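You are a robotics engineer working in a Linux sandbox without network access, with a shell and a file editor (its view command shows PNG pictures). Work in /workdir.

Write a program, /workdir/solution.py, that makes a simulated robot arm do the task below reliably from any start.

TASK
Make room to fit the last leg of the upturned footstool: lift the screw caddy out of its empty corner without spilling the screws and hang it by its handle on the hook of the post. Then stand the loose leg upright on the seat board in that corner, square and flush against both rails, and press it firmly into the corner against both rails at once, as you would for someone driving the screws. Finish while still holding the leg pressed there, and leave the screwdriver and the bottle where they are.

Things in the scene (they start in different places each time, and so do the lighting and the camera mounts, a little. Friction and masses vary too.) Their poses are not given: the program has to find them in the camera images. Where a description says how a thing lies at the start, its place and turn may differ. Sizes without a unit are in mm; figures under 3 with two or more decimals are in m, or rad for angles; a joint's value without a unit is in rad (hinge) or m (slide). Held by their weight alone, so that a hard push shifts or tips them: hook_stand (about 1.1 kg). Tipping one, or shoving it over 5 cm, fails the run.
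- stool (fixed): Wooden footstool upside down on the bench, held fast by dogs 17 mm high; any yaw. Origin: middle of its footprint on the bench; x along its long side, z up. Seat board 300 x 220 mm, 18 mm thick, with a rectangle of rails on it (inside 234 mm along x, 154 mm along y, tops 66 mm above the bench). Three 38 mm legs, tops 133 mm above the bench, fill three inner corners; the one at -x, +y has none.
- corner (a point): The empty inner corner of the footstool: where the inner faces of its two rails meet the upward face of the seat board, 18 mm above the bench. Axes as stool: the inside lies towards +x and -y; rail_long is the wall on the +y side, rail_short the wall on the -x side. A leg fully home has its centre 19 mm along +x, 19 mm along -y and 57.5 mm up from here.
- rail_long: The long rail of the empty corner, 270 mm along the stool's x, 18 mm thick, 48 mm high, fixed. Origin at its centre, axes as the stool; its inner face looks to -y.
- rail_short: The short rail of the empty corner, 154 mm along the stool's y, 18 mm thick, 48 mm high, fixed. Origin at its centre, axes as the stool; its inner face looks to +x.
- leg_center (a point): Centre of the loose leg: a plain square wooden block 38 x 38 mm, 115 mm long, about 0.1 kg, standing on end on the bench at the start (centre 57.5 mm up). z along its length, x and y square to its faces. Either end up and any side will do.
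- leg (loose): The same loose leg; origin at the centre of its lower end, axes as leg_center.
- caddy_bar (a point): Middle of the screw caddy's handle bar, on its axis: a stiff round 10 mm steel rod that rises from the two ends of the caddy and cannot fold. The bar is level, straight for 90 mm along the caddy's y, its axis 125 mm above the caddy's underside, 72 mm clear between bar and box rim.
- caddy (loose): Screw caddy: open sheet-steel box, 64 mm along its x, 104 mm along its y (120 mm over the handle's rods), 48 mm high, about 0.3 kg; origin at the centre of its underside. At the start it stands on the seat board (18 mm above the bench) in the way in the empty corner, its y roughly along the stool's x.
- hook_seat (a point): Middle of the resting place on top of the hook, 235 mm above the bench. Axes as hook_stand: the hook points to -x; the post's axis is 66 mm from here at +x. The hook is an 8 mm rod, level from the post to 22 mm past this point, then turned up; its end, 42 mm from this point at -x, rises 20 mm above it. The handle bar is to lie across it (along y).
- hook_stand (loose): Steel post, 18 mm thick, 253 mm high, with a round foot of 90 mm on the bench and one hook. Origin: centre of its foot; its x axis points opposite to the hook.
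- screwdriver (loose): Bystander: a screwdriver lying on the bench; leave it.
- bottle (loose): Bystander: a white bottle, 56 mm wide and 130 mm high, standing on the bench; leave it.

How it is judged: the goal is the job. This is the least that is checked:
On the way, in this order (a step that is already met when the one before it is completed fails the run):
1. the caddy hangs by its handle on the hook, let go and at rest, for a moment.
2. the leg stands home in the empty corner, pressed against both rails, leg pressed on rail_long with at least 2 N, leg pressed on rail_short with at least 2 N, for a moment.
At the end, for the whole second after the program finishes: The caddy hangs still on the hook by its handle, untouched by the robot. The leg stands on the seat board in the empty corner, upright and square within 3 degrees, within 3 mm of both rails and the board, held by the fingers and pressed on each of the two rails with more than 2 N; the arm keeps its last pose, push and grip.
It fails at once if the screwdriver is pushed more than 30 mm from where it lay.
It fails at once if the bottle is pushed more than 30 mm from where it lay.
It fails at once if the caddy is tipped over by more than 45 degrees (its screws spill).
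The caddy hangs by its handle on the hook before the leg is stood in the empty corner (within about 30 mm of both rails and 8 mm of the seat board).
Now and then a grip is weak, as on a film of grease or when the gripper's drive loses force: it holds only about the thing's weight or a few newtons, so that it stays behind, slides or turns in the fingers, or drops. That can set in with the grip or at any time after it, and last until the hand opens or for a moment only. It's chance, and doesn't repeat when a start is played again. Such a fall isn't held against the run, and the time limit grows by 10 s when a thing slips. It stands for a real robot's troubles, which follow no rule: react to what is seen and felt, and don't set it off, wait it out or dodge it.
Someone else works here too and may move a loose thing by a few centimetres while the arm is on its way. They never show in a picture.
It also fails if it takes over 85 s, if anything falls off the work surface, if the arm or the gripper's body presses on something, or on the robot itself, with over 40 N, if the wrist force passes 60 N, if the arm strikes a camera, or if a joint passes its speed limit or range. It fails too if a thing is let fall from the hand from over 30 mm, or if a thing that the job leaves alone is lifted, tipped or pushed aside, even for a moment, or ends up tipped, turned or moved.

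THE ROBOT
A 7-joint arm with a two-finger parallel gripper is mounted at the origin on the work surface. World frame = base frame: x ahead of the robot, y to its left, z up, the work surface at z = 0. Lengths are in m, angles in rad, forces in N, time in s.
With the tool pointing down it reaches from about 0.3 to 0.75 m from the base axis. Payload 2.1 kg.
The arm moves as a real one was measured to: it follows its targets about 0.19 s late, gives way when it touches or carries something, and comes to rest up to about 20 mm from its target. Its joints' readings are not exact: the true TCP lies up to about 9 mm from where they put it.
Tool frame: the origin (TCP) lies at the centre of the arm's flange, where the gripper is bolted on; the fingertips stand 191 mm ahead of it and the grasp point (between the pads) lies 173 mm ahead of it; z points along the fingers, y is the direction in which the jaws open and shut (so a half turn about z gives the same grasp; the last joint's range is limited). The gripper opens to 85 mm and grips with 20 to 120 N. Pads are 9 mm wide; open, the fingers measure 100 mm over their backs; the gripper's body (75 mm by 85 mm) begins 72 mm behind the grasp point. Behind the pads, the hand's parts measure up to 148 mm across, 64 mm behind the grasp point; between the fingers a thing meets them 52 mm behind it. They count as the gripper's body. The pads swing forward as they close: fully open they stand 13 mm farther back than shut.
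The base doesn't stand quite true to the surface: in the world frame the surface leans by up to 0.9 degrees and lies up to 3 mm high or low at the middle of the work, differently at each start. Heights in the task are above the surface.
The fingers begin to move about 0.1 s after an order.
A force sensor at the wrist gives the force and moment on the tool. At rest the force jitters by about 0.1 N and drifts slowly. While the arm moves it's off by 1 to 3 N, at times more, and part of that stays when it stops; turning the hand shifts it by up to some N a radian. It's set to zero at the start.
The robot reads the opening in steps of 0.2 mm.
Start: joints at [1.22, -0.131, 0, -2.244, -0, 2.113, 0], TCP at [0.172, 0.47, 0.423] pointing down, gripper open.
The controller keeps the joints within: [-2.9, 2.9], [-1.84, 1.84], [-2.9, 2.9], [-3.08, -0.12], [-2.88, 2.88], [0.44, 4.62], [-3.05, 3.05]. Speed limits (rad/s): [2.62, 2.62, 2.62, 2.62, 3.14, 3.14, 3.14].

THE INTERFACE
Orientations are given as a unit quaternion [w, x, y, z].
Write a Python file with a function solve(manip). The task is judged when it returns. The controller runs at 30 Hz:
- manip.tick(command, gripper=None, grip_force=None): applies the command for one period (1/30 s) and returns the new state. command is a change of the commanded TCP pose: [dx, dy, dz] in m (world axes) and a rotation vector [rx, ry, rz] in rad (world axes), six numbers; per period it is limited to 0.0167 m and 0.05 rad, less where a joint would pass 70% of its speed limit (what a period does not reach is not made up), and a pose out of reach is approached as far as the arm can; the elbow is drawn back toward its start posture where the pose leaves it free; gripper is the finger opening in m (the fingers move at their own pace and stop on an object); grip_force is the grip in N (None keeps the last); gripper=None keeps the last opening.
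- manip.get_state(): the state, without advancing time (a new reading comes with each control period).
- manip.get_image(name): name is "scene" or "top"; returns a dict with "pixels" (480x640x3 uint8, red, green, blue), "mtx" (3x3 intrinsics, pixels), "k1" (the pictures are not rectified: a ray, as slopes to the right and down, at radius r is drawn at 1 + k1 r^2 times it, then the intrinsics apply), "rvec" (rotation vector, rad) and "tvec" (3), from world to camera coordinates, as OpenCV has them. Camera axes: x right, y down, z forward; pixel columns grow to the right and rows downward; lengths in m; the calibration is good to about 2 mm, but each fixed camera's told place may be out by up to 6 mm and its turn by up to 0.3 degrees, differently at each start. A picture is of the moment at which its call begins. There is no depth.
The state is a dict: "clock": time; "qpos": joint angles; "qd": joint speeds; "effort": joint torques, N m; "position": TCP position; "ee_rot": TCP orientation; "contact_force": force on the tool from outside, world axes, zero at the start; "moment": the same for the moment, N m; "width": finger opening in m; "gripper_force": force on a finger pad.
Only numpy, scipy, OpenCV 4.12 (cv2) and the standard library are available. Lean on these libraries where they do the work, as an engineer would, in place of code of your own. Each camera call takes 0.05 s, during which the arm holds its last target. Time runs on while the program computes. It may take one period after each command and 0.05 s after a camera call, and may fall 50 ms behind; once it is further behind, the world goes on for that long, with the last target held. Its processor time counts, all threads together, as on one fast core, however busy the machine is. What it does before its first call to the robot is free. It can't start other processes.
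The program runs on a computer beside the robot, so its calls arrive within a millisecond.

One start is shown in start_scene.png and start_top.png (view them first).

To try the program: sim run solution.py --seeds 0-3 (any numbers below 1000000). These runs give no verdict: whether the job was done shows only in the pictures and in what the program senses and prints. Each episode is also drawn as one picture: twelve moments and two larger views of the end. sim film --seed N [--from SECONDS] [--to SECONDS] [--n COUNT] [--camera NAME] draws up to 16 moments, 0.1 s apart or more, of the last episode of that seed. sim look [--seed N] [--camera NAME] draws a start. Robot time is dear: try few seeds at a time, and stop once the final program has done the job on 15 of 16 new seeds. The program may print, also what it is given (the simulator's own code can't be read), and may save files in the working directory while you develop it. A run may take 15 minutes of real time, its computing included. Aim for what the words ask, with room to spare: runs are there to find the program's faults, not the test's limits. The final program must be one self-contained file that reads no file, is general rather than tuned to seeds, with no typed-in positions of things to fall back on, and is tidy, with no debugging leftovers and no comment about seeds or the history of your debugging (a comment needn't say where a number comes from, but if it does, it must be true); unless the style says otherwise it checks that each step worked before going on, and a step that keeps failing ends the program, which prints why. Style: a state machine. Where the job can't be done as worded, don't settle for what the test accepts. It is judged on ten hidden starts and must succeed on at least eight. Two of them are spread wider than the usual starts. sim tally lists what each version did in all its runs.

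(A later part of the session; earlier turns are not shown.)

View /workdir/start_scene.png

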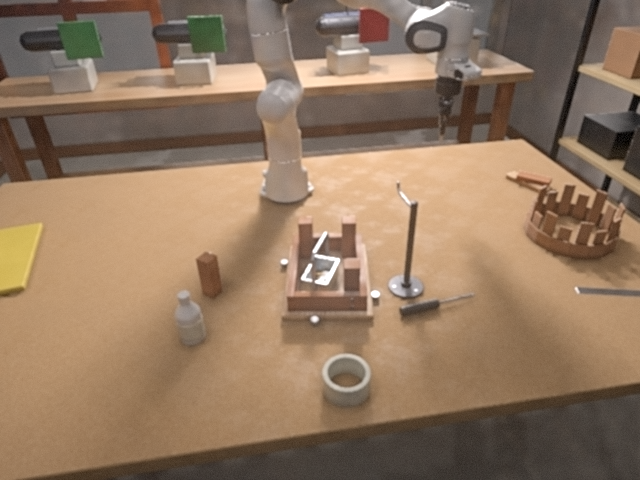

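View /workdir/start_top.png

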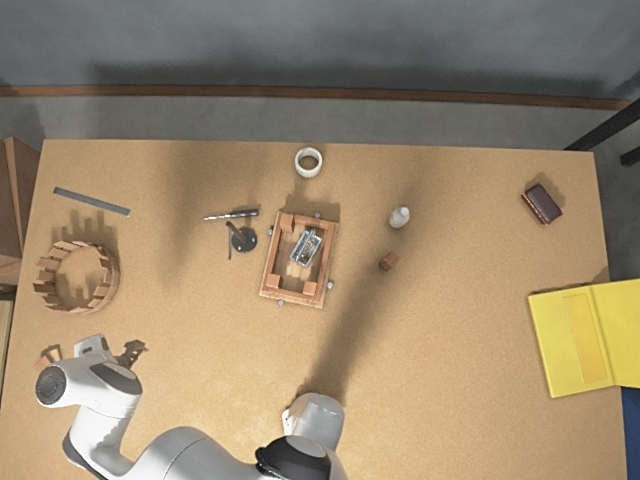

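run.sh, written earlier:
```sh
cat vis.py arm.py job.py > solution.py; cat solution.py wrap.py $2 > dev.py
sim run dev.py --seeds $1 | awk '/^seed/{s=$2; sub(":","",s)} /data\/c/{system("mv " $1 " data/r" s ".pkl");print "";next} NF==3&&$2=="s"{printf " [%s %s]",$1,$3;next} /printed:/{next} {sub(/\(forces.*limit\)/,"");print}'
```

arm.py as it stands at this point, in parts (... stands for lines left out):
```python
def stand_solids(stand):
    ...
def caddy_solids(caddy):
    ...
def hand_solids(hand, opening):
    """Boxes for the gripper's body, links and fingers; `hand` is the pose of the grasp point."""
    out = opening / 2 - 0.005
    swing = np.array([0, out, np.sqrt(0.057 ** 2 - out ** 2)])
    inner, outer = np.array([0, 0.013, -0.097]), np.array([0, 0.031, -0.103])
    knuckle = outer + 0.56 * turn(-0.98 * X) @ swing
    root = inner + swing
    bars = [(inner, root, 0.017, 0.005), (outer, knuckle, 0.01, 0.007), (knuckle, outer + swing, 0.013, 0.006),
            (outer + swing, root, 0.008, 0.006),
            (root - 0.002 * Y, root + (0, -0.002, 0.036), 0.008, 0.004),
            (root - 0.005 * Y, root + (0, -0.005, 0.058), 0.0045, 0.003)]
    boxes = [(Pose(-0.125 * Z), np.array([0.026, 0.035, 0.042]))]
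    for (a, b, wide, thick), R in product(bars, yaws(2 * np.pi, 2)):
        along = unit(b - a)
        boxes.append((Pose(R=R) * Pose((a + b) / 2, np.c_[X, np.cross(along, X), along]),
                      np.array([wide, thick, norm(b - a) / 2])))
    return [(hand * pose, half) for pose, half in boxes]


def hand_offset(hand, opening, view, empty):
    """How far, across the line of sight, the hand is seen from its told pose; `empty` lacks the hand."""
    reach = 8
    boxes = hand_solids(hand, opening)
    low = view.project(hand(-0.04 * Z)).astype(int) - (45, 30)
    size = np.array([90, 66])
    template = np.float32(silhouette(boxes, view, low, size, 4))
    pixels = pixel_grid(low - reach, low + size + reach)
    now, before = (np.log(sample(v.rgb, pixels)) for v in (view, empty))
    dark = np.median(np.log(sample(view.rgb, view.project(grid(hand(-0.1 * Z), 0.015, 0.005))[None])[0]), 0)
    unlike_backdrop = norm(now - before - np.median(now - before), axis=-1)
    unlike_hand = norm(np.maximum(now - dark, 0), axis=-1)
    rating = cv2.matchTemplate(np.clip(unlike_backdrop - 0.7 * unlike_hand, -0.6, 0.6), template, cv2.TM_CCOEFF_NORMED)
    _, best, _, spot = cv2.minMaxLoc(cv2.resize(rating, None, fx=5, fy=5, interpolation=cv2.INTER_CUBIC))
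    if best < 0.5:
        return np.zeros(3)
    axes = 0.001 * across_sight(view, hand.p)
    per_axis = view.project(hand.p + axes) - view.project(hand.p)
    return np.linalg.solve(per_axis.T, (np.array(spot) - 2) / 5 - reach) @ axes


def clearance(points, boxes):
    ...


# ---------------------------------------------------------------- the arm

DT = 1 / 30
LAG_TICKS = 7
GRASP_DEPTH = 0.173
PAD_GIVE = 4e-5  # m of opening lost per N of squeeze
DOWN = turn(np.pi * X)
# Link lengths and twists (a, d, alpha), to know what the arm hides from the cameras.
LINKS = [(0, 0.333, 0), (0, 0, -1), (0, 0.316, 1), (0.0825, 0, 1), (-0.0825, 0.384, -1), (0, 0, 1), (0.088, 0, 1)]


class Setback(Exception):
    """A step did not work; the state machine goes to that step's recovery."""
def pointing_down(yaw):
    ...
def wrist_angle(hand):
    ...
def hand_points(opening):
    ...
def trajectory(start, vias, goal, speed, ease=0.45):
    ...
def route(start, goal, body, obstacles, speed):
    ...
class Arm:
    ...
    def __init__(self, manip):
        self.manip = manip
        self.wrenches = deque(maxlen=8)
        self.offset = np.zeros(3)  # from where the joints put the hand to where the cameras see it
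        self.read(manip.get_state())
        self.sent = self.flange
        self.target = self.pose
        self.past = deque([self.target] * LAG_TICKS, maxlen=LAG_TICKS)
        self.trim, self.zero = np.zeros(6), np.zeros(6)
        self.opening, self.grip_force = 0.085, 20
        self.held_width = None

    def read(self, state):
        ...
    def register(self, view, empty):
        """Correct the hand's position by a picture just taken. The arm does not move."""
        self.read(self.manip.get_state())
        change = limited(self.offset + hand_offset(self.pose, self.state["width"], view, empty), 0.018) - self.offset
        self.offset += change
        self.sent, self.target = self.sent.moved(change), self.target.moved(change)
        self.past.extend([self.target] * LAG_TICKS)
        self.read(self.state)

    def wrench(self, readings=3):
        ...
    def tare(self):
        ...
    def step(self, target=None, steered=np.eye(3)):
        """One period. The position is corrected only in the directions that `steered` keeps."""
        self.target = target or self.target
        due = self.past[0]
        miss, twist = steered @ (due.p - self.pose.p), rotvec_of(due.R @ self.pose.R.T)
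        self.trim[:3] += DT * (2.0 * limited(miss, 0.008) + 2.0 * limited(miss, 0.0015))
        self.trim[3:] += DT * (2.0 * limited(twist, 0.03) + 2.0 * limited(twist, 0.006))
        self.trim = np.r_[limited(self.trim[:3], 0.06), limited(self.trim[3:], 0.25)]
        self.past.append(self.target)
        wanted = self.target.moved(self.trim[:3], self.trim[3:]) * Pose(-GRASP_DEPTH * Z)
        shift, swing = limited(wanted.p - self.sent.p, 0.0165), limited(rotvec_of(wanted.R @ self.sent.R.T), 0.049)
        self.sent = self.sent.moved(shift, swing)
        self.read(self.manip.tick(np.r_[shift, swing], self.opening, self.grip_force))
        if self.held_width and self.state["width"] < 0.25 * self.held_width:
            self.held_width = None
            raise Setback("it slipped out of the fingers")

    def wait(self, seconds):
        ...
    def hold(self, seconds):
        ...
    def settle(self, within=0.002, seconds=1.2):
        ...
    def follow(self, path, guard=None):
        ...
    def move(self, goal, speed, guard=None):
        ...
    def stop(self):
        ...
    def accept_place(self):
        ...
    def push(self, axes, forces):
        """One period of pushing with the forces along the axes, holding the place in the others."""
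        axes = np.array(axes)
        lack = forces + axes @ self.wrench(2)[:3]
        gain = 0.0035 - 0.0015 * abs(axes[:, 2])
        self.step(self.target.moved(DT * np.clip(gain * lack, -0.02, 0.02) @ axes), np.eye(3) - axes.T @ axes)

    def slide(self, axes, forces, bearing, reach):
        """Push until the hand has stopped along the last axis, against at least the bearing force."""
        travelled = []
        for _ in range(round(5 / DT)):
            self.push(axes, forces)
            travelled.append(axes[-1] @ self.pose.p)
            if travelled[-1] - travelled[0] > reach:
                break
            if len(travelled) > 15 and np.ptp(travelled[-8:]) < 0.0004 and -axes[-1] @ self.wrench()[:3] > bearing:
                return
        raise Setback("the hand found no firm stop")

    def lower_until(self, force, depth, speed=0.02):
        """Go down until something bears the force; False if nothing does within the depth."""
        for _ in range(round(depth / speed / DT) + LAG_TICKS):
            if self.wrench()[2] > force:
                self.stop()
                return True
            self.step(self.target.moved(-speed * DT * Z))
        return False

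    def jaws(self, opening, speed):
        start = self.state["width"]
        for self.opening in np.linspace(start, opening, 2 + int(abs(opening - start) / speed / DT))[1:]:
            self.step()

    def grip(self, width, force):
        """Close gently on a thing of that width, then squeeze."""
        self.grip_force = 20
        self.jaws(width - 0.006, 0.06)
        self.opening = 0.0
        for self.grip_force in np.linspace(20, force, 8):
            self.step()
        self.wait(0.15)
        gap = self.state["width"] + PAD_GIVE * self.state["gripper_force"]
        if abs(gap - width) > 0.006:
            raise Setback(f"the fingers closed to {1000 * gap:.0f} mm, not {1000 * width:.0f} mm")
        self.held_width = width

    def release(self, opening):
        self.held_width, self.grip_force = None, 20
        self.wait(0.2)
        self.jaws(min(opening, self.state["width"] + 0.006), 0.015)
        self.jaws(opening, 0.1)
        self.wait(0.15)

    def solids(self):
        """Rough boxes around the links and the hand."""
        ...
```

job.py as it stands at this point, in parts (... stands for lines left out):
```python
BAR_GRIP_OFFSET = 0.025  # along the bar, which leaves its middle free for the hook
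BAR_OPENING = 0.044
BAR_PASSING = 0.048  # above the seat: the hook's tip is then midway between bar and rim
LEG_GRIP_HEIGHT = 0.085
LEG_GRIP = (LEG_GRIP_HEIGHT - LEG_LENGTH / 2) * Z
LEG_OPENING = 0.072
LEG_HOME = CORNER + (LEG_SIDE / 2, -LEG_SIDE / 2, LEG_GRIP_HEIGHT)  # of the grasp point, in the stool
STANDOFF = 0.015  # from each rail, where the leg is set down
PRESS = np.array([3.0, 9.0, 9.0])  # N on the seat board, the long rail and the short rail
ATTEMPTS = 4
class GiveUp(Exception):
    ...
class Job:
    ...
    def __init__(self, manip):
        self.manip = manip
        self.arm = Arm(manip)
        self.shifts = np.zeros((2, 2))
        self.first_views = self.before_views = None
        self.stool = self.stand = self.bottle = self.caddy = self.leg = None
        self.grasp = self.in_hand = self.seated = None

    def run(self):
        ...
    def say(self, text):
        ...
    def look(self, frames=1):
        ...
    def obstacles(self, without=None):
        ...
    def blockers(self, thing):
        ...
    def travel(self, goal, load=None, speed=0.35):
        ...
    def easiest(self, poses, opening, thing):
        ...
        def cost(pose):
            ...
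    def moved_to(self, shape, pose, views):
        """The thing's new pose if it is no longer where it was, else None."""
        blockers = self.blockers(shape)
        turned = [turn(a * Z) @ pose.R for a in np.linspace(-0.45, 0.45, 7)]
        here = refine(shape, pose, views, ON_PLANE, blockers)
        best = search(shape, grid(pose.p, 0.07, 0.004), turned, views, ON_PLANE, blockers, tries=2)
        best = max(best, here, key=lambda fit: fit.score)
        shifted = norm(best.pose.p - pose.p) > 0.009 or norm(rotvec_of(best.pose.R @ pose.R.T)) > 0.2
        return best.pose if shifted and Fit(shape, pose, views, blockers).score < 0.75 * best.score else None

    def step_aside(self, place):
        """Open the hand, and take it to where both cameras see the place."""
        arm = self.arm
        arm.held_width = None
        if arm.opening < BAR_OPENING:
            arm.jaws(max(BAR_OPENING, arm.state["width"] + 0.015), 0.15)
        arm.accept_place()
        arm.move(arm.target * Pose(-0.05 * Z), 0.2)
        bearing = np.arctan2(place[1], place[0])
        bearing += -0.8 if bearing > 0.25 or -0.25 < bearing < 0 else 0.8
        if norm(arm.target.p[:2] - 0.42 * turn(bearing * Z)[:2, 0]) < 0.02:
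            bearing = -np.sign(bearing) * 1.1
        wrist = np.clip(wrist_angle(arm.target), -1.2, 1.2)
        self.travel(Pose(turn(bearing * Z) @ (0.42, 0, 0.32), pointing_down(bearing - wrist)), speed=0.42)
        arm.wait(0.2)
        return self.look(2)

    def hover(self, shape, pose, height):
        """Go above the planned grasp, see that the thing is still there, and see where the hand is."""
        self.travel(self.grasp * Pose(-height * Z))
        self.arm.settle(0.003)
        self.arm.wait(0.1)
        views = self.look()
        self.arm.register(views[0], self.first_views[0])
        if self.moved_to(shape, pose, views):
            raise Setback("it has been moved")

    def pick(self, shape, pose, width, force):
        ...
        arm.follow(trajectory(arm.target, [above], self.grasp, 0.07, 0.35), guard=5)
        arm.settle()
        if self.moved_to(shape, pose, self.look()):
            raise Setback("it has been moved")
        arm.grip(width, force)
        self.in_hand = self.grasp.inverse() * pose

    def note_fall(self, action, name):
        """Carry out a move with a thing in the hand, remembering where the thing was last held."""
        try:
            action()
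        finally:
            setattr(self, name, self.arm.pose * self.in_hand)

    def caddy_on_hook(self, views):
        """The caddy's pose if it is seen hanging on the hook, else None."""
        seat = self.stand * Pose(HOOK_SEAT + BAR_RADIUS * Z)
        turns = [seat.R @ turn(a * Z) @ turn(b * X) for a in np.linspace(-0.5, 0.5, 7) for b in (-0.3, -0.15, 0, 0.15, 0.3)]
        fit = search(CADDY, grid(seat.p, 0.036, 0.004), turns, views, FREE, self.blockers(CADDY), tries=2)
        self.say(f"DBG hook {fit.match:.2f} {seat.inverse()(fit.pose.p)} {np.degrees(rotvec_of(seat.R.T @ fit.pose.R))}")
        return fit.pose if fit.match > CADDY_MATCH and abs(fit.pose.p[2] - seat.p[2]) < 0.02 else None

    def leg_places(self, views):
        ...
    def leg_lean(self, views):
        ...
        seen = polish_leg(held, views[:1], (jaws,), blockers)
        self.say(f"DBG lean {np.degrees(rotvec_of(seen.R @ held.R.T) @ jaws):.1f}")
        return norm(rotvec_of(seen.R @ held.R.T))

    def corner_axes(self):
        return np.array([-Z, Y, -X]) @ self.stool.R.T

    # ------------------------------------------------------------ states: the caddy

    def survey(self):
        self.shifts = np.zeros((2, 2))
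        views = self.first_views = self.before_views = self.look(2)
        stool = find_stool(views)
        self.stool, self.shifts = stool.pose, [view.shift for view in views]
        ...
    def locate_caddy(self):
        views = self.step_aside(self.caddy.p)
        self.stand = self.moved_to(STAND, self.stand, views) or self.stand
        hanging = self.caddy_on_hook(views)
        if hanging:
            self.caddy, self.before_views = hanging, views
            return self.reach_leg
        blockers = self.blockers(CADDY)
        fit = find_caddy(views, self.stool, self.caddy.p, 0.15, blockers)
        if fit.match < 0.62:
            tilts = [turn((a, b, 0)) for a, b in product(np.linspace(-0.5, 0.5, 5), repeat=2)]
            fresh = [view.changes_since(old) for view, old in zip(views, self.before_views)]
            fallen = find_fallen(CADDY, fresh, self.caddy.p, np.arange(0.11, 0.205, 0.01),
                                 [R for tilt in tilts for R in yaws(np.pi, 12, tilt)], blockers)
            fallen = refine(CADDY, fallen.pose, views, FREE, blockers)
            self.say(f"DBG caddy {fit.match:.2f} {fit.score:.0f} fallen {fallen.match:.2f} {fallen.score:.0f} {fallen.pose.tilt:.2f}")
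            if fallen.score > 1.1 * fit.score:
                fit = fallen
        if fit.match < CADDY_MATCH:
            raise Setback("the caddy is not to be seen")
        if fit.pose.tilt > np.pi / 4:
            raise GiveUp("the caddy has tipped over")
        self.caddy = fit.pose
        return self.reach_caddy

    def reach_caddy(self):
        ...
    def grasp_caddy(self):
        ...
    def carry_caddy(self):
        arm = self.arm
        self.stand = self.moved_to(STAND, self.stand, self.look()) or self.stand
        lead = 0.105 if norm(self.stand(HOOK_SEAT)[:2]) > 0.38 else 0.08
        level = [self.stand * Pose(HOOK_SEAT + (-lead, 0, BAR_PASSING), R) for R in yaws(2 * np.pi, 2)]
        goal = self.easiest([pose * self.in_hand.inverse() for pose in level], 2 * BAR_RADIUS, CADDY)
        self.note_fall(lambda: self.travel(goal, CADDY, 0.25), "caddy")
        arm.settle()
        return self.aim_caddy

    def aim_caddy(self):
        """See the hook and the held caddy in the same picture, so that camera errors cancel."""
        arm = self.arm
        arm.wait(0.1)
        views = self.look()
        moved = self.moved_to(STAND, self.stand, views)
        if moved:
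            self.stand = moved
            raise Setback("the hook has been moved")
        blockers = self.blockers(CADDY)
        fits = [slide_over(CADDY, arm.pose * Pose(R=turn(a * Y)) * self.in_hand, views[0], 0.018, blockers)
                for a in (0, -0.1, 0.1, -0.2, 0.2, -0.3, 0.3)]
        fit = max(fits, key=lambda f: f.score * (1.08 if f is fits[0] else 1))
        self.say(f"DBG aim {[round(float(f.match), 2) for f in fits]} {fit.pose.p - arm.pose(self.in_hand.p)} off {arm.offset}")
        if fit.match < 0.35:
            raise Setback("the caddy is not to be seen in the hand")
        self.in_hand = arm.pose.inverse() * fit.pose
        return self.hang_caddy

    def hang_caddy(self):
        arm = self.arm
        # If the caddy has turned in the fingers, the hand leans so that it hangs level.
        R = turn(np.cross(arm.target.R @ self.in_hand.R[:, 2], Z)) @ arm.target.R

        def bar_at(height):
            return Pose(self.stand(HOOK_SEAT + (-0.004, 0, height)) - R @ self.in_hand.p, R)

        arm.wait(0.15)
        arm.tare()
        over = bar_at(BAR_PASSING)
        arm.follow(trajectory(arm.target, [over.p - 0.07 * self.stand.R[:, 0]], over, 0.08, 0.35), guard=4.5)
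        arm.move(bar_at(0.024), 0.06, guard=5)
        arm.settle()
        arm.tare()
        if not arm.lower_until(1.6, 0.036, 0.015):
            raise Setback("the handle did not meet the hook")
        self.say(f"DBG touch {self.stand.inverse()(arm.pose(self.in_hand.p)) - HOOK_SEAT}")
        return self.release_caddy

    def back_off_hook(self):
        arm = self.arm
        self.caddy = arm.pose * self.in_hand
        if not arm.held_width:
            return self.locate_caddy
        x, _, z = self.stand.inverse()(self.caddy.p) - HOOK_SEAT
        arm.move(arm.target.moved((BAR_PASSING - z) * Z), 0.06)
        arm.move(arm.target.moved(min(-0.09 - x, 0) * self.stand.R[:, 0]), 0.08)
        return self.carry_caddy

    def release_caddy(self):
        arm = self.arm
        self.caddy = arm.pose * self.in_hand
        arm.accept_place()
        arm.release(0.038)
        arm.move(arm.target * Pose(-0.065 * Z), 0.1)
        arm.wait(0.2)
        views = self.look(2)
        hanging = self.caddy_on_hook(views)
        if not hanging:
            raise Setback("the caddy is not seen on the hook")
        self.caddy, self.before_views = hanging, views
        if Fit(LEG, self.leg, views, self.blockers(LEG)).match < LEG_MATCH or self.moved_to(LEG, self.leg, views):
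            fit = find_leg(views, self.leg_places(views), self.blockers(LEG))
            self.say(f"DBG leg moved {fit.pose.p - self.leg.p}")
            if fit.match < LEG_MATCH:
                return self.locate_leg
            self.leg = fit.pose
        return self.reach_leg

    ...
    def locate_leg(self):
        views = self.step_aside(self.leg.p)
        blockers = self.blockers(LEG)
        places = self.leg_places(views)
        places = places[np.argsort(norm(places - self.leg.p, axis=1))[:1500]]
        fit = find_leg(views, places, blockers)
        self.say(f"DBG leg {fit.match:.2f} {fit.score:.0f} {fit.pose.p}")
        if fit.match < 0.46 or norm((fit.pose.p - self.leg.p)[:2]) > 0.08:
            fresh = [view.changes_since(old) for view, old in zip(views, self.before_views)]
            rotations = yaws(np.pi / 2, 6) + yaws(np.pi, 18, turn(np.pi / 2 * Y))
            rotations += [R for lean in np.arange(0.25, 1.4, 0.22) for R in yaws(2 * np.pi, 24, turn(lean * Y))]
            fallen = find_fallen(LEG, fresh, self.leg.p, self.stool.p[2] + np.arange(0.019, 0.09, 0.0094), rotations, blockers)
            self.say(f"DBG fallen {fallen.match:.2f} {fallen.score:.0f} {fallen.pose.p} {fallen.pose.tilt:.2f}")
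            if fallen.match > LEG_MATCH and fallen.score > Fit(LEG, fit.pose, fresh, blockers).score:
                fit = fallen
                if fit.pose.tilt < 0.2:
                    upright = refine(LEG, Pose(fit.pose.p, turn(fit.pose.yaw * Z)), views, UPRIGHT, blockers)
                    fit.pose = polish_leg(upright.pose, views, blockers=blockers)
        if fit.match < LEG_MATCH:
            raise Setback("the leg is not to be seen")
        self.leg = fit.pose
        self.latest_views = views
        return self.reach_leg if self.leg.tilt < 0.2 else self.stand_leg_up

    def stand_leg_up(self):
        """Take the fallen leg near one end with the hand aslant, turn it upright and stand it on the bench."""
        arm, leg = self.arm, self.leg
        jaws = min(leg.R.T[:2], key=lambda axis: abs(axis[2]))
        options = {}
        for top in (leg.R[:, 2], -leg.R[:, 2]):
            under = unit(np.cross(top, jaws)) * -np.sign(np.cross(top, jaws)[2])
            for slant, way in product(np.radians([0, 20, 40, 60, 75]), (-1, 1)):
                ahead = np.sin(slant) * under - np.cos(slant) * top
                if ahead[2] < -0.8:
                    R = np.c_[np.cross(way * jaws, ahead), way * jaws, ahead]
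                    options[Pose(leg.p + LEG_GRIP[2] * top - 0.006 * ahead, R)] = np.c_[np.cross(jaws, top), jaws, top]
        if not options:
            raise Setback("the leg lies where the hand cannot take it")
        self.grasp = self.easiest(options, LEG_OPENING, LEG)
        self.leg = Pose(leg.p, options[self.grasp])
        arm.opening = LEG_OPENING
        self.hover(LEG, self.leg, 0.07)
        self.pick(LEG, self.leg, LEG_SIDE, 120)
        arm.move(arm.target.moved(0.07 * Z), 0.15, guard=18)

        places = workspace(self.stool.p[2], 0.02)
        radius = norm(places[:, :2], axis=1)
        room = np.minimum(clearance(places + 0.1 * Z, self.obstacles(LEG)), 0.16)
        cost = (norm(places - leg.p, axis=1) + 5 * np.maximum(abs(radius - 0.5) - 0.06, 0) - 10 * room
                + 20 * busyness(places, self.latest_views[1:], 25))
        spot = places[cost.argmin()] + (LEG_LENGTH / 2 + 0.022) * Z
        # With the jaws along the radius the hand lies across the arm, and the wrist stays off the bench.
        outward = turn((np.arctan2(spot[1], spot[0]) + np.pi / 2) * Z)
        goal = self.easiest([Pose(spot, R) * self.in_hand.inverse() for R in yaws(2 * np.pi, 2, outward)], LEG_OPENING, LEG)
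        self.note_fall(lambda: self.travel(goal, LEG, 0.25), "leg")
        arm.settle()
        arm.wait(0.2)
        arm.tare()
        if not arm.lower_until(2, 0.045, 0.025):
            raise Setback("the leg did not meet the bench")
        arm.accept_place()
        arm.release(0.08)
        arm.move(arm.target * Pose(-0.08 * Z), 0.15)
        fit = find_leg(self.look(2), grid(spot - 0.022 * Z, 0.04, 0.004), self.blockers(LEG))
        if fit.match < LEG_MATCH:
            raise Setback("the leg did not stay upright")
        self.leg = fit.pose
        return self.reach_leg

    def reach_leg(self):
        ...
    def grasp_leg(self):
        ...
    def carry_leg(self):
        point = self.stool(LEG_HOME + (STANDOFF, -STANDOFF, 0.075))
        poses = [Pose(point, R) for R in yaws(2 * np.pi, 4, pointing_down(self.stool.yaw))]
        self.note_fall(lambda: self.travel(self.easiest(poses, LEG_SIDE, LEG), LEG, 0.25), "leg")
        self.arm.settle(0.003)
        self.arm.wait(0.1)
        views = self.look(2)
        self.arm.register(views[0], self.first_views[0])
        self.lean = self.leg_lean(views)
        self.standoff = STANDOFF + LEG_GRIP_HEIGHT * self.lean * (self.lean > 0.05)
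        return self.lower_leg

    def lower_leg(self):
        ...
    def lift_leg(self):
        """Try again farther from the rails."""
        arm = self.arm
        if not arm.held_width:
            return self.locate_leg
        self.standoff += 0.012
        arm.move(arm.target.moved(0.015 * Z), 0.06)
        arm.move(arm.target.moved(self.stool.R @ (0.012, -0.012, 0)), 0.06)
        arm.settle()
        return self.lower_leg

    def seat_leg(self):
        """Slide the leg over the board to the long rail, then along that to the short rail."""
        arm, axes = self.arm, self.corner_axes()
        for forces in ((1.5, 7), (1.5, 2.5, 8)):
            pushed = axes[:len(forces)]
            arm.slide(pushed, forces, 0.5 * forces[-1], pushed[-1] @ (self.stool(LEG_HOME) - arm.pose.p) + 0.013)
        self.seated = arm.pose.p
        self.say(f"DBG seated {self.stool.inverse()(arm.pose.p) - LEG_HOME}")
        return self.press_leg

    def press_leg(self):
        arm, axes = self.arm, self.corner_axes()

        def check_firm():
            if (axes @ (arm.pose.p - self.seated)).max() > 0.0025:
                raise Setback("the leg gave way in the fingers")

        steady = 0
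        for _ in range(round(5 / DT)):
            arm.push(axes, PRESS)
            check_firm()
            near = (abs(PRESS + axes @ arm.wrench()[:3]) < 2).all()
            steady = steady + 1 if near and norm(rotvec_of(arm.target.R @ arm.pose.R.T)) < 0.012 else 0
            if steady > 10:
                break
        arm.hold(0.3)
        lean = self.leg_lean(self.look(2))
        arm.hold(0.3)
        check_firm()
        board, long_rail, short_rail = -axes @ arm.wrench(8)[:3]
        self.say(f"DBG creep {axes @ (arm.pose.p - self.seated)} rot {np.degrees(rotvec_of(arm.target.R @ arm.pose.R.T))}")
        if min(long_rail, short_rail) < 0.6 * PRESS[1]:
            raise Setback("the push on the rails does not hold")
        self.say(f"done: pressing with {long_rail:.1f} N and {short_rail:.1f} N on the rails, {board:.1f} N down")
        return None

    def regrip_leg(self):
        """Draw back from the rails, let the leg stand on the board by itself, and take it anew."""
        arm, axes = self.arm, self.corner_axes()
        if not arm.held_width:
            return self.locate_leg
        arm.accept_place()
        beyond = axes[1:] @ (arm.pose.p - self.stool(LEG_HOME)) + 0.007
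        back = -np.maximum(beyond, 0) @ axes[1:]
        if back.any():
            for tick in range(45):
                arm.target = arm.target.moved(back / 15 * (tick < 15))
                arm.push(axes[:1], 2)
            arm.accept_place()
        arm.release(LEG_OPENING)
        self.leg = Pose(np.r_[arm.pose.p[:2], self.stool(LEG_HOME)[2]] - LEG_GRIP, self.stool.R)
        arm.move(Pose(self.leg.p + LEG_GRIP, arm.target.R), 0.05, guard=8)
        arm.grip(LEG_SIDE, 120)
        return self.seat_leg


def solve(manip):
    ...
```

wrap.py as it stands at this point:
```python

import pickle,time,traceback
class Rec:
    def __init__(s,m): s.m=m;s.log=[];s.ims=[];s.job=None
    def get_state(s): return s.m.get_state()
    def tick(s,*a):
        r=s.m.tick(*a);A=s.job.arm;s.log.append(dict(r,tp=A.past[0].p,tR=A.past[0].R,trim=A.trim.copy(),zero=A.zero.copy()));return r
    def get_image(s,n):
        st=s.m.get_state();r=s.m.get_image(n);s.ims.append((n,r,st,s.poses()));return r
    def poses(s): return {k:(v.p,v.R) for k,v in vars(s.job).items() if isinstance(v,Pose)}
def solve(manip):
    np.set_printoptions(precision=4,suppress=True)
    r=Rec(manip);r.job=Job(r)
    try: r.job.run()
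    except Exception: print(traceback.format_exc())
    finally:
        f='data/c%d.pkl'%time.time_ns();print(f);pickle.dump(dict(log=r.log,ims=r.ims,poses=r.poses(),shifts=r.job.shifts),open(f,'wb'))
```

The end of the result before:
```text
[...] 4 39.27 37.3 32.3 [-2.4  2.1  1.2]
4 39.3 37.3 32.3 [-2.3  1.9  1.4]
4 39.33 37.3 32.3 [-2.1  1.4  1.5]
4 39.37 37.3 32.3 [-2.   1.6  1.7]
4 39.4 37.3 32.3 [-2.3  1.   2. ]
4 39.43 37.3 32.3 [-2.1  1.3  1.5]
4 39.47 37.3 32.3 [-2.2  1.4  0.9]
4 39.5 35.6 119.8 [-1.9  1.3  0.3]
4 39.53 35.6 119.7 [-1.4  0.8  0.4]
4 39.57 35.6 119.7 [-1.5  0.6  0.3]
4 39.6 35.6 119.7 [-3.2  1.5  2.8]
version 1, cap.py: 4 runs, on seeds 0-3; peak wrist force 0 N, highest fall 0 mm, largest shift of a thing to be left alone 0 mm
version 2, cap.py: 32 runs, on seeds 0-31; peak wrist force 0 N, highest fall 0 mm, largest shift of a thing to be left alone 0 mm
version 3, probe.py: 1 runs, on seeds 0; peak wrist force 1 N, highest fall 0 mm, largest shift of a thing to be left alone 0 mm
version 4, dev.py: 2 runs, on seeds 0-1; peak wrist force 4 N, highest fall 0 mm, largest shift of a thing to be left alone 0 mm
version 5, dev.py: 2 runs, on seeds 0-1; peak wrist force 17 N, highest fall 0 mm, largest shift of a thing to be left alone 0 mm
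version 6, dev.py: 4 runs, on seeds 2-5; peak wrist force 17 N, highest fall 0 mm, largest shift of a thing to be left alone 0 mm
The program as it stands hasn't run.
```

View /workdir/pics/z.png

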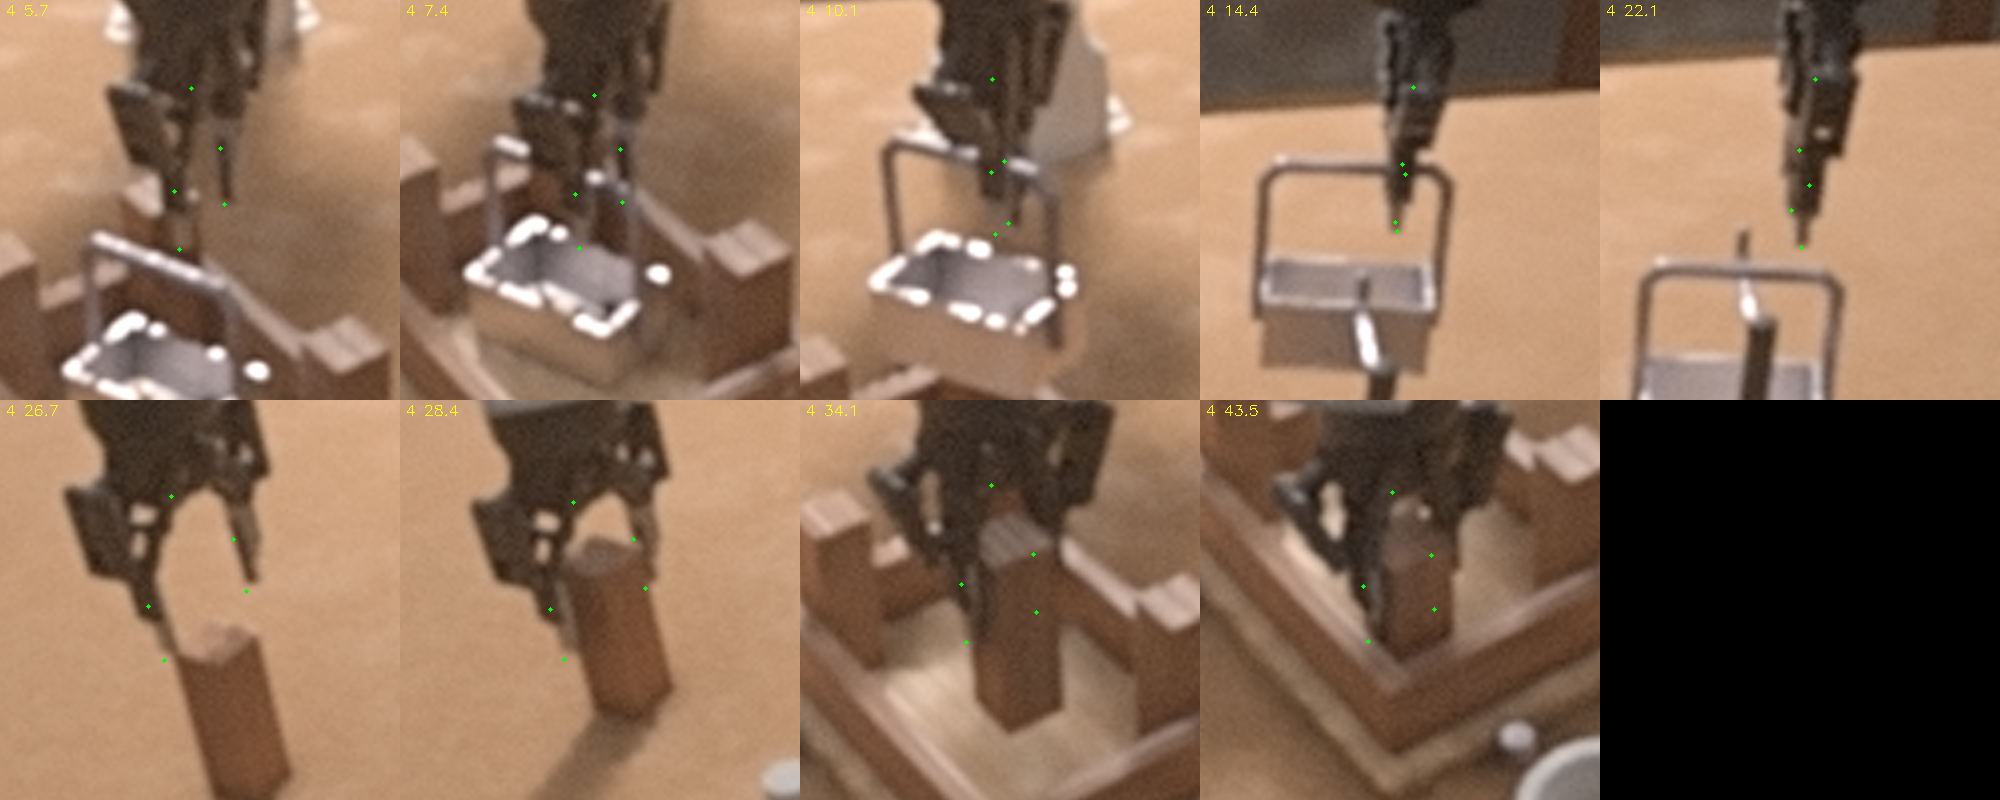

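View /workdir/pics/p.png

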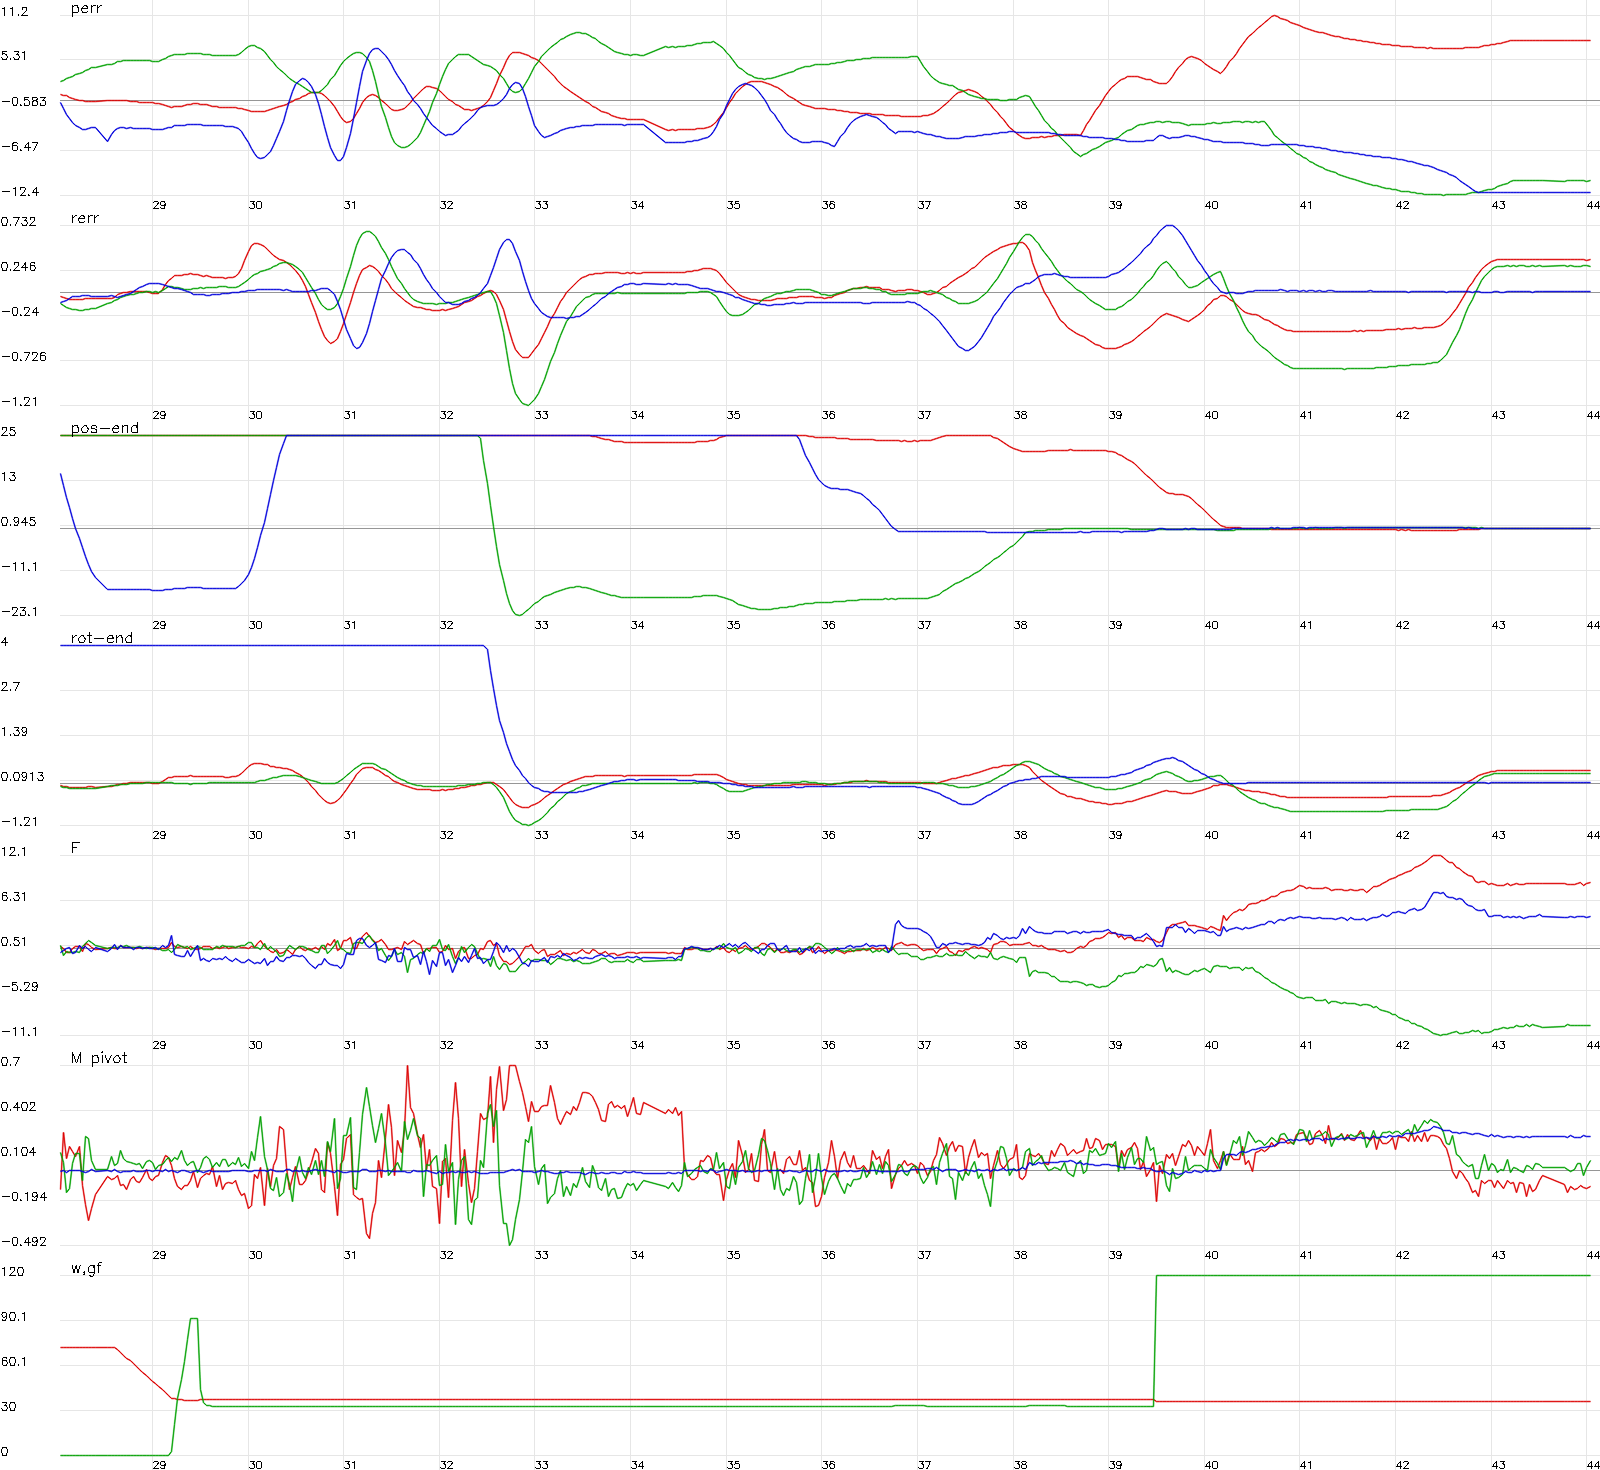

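```bash
cd /workdir; cat > ed.py <<'E'
class F:
    def __init__(s,f): s.f=f;s.t=open(f).read()
    def sub(s,a,b):
        assert a in s.t,a
        s.t=s.t.replace(a,b)
    def span(s,a,b,n):
        i=s.t.index(a);j=s.t.index(b,i);s.t=s.t[:i]+n+s.t[j:]
    def save(s): open(s.f,'w').write(s.t)
E
python3 - <<'E'
from ed import F
f=F('arm.py')
f.sub("np.array([0.026, 0.035, 0.042])","np.array([0.024, 0.034, 0.042])")
f.sub('''    return np.linalg.solve(per_axis.T, (np.array(spot) - 2) / 5 - reach) @ axes
''','''    offset = np.linalg.solve(per_axis.T, (np.array(spot) - 2) / 5 - reach) @ axes
    # Seen edge-on, the hand's outline tells little about its height.
    sideways = unit(np.cross(hand.R[:, 2], hand.p - view.eye))
    return offset if abs(sideways @ hand.R[:, 1]) > 0.65 else sideways * (sideways @ offset)
''')
f.sub("view, empty), 0.018)","view, empty), 0.016)")
f.span("    def grip(","    def release",'''    def grip(self, width, force):
        """Close gently on a thing of that width, then squeeze; a feeble squeeze is done over."""
        for _ in range(3):
            self.grip_force = force
            self.jaws(width - 0.003, 0.06)
            self.opening = 0.0
            self.wait(0.4)
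            if not width - 0.007 < self.state["width"] < width + 0.005:
                raise Setback(f"the fingers closed to {1000 * self.state['width']:.0f} mm, not {1000 * width:.0f} mm")
            if self.state["gripper_force"] > 0.6 * force:
                self.held_width = width
                return
            print("DBG feeble", self.state["gripper_force"])
            self.release(width + 0.012)
        raise Setback("the grip stays feeble")

''')
f.sub("PAD_GIVE = 4e-5  # m of opening lost per N of squeeze\n","SENSOR_DEPTH = 0.28  # from the point that moments are read about to the grasp point\n")
f.span("    def slide(","    def lower_until",'''    def slide(self, axes, forces, reach):
        """Push until the hand has stopped along the last axis, against more than friction can explain."""
        travelled = []
        for _ in range(round(6 / DT)):
            self.push(axes, forces)
            travelled.append(axes[-1] @ self.pose.p)
            if travelled[-1] - travelled[0] > reach:
                break
            *rubbing, ahead = -axes @ self.wrench()[:3]
            if len(travelled) > 15 and np.ptp(travelled[-8:]) < 0.0005 and ahead > 2.5 + 0.8 * np.abs(rubbing).sum():
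                return
        raise Setback("the hand found no firm stop")

''')
f.sub('''        self.held_width = None

    def read''','''        self.held_width = None
        self.lost_at = None

    def read''')
f.sub('''            self.held_width = None
            raise Setback("it slipped''','''            self.held_width, self.lost_at = None, self.pose.p
            raise Setback("it slipped''')
f.save()
f=F('job.py')
f.span("        shifted = norm(best","    def step_aside",'''        remains = Fit(shape, pose, views, blockers).score / max(best.score, 1)
        if remains < 0.85: self.say(f"DBG moved? {remains:.2f} {best.match:.2f} {best.pose.p - pose.p}")
        return best.pose if remains < (0.85 if norm(best.pose.p - pose.p) > 0.012 else 0.4) else None

''')
f.sub('''    def step_aside(self, place):
        """Open the hand, and take it to where both cameras see the place."""
        arm = self.arm
        arm.held_width = None
''','''    def step_aside(self, pose):
        """Open the hand, and take it out of the cameras' way to where a thing was last seen or held."""
        arm = self.arm
        if arm.held_width or arm.lost_at is not None:
            self.last_place = arm.pose.p if arm.held_width else arm.lost_at
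        elif pose:
            self.last_place = pose.p
        if arm.held_width:
            arm.wait(0.4)
            arm.tare()
            arm.lower_until(2, 0.2, 0.04)
        arm.held_width = arm.lost_at = None
        place = self.last_place
''')
f.sub("        arm.accept_place()\n        arm.move(arm.target * Pose(-0.05","        arm.move(arm.target * Pose(-0.05")
f.span("    def note_fall","    def caddy_on_hook",'''    def watch_hook(self):
        views = self.look()
        moved = self.moved_to(STAND, self.stand, views)
        if moved:
            self.stand = moved
            raise Setback("the hook has been moved")
        return views

''')
f.sub('self.note_fall(lambda: self.travel(goal, CADDY, 0.25), "caddy")','self.travel(goal, CADDY, 0.25)')
f.sub('self.note_fall(lambda: self.travel(goal, LEG, 0.25), "leg")','self.travel(goal, LEG, 0.25)')
f.sub('self.note_fall(lambda: self.travel(self.easiest(poses, LEG_SIDE, LEG), LEG, 0.25), "leg")','self.travel(self.easiest(poses, LEG_SIDE, LEG), LEG, 0.25)')
f.sub("self.step_aside(self.caddy.p)","self.step_aside(self.caddy)\n        self.caddy = None")
f.sub("self.step_aside(self.leg.p)","self.step_aside(self.leg)\n        self.leg = None")
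f.sub("self.stool, self.caddy.p, 0.15","self.stool, self.last_place, 0.15");f.sub("fresh, self.caddy.p,","fresh, self.last_place,")
f.sub("places - self.leg.p, axis=1))[:1500]","places - self.last_place, axis=1))[:1500]");f.sub("(fit.pose.p - self.leg.p)[:2]","(fit.pose.p - self.last_place)[:2]");f.sub("fresh, self.leg.p,","fresh, self.last_place,")
f.sub('''        views = self.look()
        moved = self.moved_to(STAND, self.stand, views)
        if moved:
            self.stand = moved
            raise Setback("the hook has been moved")
        blockers''','''        views = self.watch_hook()
        blockers''')
f.span("        def bar_at(height)","        self.say(f\"DBG touch",'''        def bar_at(lead, height):
            return Pose(self.stand(HOOK_SEAT + (-lead, 0, height)) - R @ self.in_hand.p, R)

        arm.wait(0.15)
        arm.tare()
        arm.follow(trajectory(arm.target, [bar_at(0.075, BAR_PASSING).p], bar_at(0.035, BAR_PASSING), 0.08, 0.35), 4)
        arm.wait(0.15)
        self.watch_hook()
        arm.move(bar_at(0.005, BAR_PASSING), 0.06, guard=3)
        arm.wait(0.15)
        self.watch_hook()
        arm.move(bar_at(0.005, 0.024), 0.06, guard=4)
        arm.settle()
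        self.watch_hook()
        arm.wait(0.2)
        arm.tare()
        met = arm.lower_until(1.6, 0.036, 0.015)
        self.watch_hook()
        if not met:
            raise Setback("the handle did not meet the hook")
''')
f.sub('''        self.caddy = arm.pose * self.in_hand
        if not arm.held_width:
            return self.locate_caddy
        x, _, z = self.stand.inverse()(self.caddy.p) - HOOK_SEAT
        arm.move(arm.target.moved((BAR_PASSING - z) * Z), 0.06)
        arm.move(arm.target.moved(min(-0.09 - x, 0) * self.stand.R[:, 0]), 0.08)
''','''        if not arm.held_width:
            return self.locate_caddy
        x, _, z = self.stand.inverse()(arm.target(self.in_hand.p)) - HOOK_SEAT
        arm.move(arm.target.moved((BAR_PASSING - z) * Z), 0.06)
        arm.move(arm.target.moved(min(-0.09 - x, 0) * self.stand.R[:, 0]), 0.08)
        self.stand = refine(STAND, self.stand, self.look(), ON_PLANE, self.blockers(STAND)).pose
''')
f.sub("((1.5, 7), (1.5, 2.5, 8))","((1.5, 7), (1.5, 2.5, 11))");f.sub("forces, 0.5 * forces[-1], ","forces, ");f.sub("+ 0.013)","+ 0.015)")
f.span("    def press_leg","    def regrip_leg",'''    def press_leg(self):
        arm, axes = self.arm, self.corner_axes()
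        self.build_press(3)
        self.feel_flush()
        self.build_press(10)
        arm.hold(0.2)
        if not self.caddy_on_hook(self.look()):
            raise GiveUp("the leg is pressed home, but the caddy is no longer seen on the hook")
        arm.hold(0.3)
        self.check_firm()
        board, long_rail, short_rail = -axes @ arm.wrench(8)[:3]
        self.say(f"DBG creep {axes @ (arm.pose.p - self.seated)} rot {np.degrees(rotvec_of(arm.target.R @ arm.pose.R.T))}")
        if min(long_rail, short_rail) < 0.6 * PRESS[1]:
            raise Setback("the push on the rails does not hold")
        self.say(f"done: pressing with {long_rail:.1f} N and {short_rail:.1f} N on the rails, {board:.1f} N down")
        return None

''')
f.sub('''    # ------------------------------------------------------------ states: the caddy''','''    def check_firm(self):
        if (self.corner_axes() @ (self.arm.pose.p - self.seated)).max() > 0.003:
            raise Setback("the leg gave way in the fingers")

    def build_press(self, ticks):
        """Push into the corner until the forces have been right for so many periods."""
        arm, axes, steady = self.arm, self.corner_axes(), 0
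        for _ in range(round(3.5 / DT)):
            arm.push(axes, PRESS)
            self.check_firm()
            right = (abs(PRESS + axes @ arm.wrench()[:3]) < 2).all()
            steady = steady + 1 if right and norm(rotvec_of(arm.target.R @ arm.pose.R.T)) < 0.014 else 0
            if steady >= ticks:
                break

    def feel_flush(self):
        """Rock the pressed leg about the jaws' axis, the one way it can have turned in the fingers.

        Where it is flush, the contact passes between the rail's upper edge and the leg's foot.
        """
        arm, axes = self.arm, self.corner_axes()
        toward = min(axes[1:], key=lambda axis: abs(axis @ arm.pose.R[:, 1]))
        hinge, upright = np.cross(Z, toward), arm.target.R

        def contact_height():
            wrench = arm.wrench(4)
            return SENSOR_DEPTH + LEG_GRIP_HEIGHT - wrench[3:] @ hinge / max(-wrench[:3] @ toward, 1)

        way, passed = (-1, 0.012) if contact_height() > 0.025 else (1, 0.042)
        H = []
        try:
            for tick in range(round(3 / DT)):
                arm.target = Pose(arm.target.p, turn(way * min(0.04 * tick * DT, 0.07) * hinge) @ upright)
                arm.push(axes, PRESS)
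                self.check_firm()
                lean = rotvec_of(arm.pose.R @ upright.T) @ hinge
                H.append("%.1f:%.0f" % (np.degrees(lean), 1e3 * contact_height()))
                if way * (contact_height() - passed) > 0:
                    upright = turn((lean - 0.009 * way) * hinge) @ upright
                    return
                if way * lean > 0.055:
                    break
            raise Setback("the leg does not lie flat against the rail")
        finally:
            self.say("DBG flush " + " ".join(H[::-4][::-1]))
            arm.target = Pose(arm.target.p, upright)

    # ------------------------------------------------------------ states: the caddy''')
f.sub("        self.grasp = self.in_hand = self.seated = None\n","        self.grasp = self.in_hand = self.last_place = self.seated = None\n        self.lean, self.standoff = 0.0, STANDOFF\n")
f.sub("self.first_views = self.before_views = None","self.first_views = self.before_views = self.latest_views = None")
f.save()
E
sed -i 's/tp=A.past\[0\].p/tp=A.past[0].p-A.offset/' wrap.py; bash run.sh 3-6
```

```text
seed 3: ran (54.43 s, 3.2 s of it while the program computed)
  peaks : {'wrist_N': 15.0, 'joint_speed': 0.38}; upsets: ['hook_stand was moved 25 mm at 16.2 s']
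 [0.0 survey] [1.6 reach_caddy] [5.6 grasp_caddy] [9.7 carry_caddy] [14.7 aim_caddy]     15.2 s  DBG aim [0.55, 0.5, 0.57, 0.48, 0.49, 0.43, 0.49] [-0.0002  0.0015 -0.003 ] off [ 0.0008  0.0012 -0.0011]
 [15.2 hang_caddy]     16.8 s  DBG moved? 0.08 0.58 [-0.0139  0.0205  0.    ]
     16.8 s  setback: the hook has been moved
 [16.8 back_off_hook] [18.4 carry_caddy] [20.3 aim_caddy]     20.7 s  DBG aim [0.57, 0.56, 0.52, 0.51, 0.49, 0.43, 0.4] [ 0.0003 -0.001  -0.    ] off [ 0.0008  0.0012 -0.0011]
 [20.7 hang_caddy]     27.7 s  DBG touch [-0.0052 -0.001  -0.0014]
 [27.7 release_caddy]     30.3 s  DBG hook 0.59 [-0.0024 -0.0013 -0.004 ] [-0.0512 -1.0719 -2.7528]
 [30.3 reach_leg] [35.0 grasp_leg]     37.9 s  DBG width 0.035636 off [-0.0014 -0.0037 -0.0016]
 [38.6 carry_leg]     42.4 s  DBG lean 0.8
 [42.4 lower_leg]     45.0 s  DBG down [ 0.015  -0.0152 -0.0056] off [-0.0012  0.0009 -0.0017]
 [45.0 seat_leg]     48.1 s  DBG seated [ 0.0011  0.0022 -0.0058]
 [48.1 press_leg]     50.6 s  DBG flush 0.5:71 0.5:68 0.5:71 0.5:73 0.5:72 0.2:56 -0.1:33 -0.7:25 -1.3:26 -1.9:5
     52.8 s  DBG hook 0.61 [-0.0028 -0.0017 -0.0033] [ 0.4097 -0.6796 -3.1562]
     53.1 s  DBG creep [ 0.0003 -0.0001  0.0008] rot [ 0.0022 -0.0148 -0.231 ]
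     53.1 s  done: pressing with 9.2 N and 9.3 N on the rails, 2.5 N down

seed 4: ran (48.93 s, 2.83 s of it while the program computed)
  peaks : {'wrist_N': 18.25, 'joint_speed': 0.31}
 [0.0 survey] [1.6 reach_caddy] [5.6 grasp_caddy] [9.7 carry_caddy] [14.0 aim_caddy]     14.4 s  DBG aim [0.5, 0.45, 0.57, 0.36, 0.61, 0.36, 0.6] [-0.0015  0.0038  0.0008] off [0.     0.0014 0.    ]
 [14.4 hang_caddy]     20.8 s  DBG touch [-0.0061 -0.001   0.0098]
 [20.8 release_caddy]     23.3 s  DBG hook 0.61 [-0.0135 -0.0007  0.0021] [ 0.6164 -0.2706 -3.3652]
 [23.4 reach_leg] [27.8 grasp_leg]    DBG feeble 6.11485093832016
     32.2 s  DBG width 0.035636 off [-0.0021  0.0034  0.0025]
 [32.9 carry_leg]     37.0 s  DBG lean -2.5
 [37.0 lower_leg]     39.2 s  DBG down [ 0.0145 -0.0149  0.0076] off [-0.004   0.0045  0.0051]
 [39.2 seat_leg]     43.0 s  DBG seated [-0.0047  0.0034  0.0085]
 [43.0 press_leg]     46.5 s  DBG flush -0.5:58 -0.5:62 -0.5:58 -0.6:59 -0.7:54 -1.0:52 -1.3:36 -1.7:2
     47.3 s  DBG hook 0.63 [-0.0156 -0.002   0.0008] [ 1.6019 -2.0064 -3.5203]
     47.6 s  DBG creep [ 0.0005  0.0001 -0.0014] rot [-0.3443  0.6261  0.0469]
     47.6 s  done: pressing with 8.1 N and 7.7 N on the rails, 2.9 N down

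seed 5: ran (48.09 s, 2.49 s of it while the program computed)
  peaks : {'wrist_N': 17.19, 'joint_speed': 0.38}
 [0.0 survey] [1.6 reach_caddy] [4.9 grasp_caddy]    DBG feeble 20.065948851406574
 [11.1 carry_caddy] [15.2 aim_caddy]     15.6 s  DBG aim [0.49, 0.46, 0.47, 0.4, 0.44, 0.38, 0.42] [-0.0002  0.0015 -0.0003] off [-0.0002 -0.0008 -0.    ]
 [15.6 hang_caddy]     22.3 s  DBG touch [-0.0058  0.0003  0.004 ]
 [22.3 release_caddy]     24.8 s  DBG hook 0.57 [-0.0065 -0.002   0.005 ] [ 5.0415 -2.5887 -0.066 ]
 [24.8 reach_leg] [29.2 grasp_leg]     31.0 s  DBG moved? 0.81 0.60 [-0.0035  0.0037  0.    ]
     32.1 s  DBG width 0.035787 off [-0.0036 -0.004   0.003 ]
 [32.8 carry_leg]     35.6 s  DBG lean -2.4
 [35.6 lower_leg]     37.9 s  DBG down [ 0.0147 -0.0148  0.0035] off [-0.0031  0.001   0.0048]
 [37.9 seat_leg]     41.8 s  DBG seated [-0.0002  0.0019  0.0043]
 [41.8 press_leg]     44.2 s  DBG flush 0.6:58 0.6:55 0.6:57 0.6:59 0.6:54 0.5:56 0.2:52 -0.5:40 -1.4:9
     46.4 s  DBG hook 0.58 [-0.0076 -0.0015  0.0015] [ 2.4207 -1.1782 -0.4562]
     46.7 s  DBG creep [-0.0005  0.0012 -0.    ] rot [ 0.1131 -0.2359 -0.1436]
     46.7 s  done: pressing with 8.9 N and 8.9 N on the rails, 2.2 N down

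seed 6: ran (48.23 s, 2.77 s of it while the program computed)
  peaks : {'wrist_N': 14.24, 'joint_speed': 0.48}
 [0.0 survey] [1.7 reach_caddy] [5.0 grasp_caddy]    DBG feeble 16.261003464460373
 [11.3 carry_caddy] [16.3 aim_caddy]     16.7 s  DBG aim [0.6, 0.57, 0.63, 0.52, 0.57, 0.46, 0.52] [ 0.0006 -0.0009 -0.0005] off [-0.0006 -0.0004  0.0008]
 [16.7 hang_caddy]     23.4 s  DBG touch [-0.0051  0.0003  0.002 ]
 [23.4 release_caddy]     26.0 s  DBG hook 0.66 [ 0.0009 -0.0048  0.0052] [ 2.6434 -0.2729 -2.7265]
 [26.0 reach_leg] [30.1 grasp_leg]     32.9 s  DBG width 0.035636 off [-0.0007  0.0001  0.0012]
 [33.6 carry_leg]     36.6 s  DBG lean 1.7
 [36.6 lower_leg]     39.1 s  DBG down [ 0.0144 -0.0164  0.0013] off [-0.0033 -0.0029  0.0037]
 [39.1 seat_leg]     42.3 s  DBG seated [-0.0029  0.0012  0.0015]
 [42.3 press_leg]     44.7 s  DBG flush 0.2:58 0.2:58 0.1:59 0.1:63 0.0:58 -0.2:49 -0.5:39 -0.9:11
     46.6 s  DBG hook 0.65 [-0.0041 -0.0038  0.0018] [ 2.4231 -0.332  -1.1454]
     46.9 s  DBG creep [-0.0001  0.0007 -0.0001] rot [ 0.0533 -0.4939 -0.0874]
     46.9 s  done: pressing with 10.3 N and 9.0 N on the rails, 4.8 N down

seed 3 drawn, picture: /workdir/pics/film_49_3.png
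seed 4 drawn, picture: /workdir/pics/film_49_4.png
seed 5 drawn, picture: /workdir/pics/film_49_5.png
seed 6 drawn, picture: /workdir/pics/film_49_6.png
4 run
```

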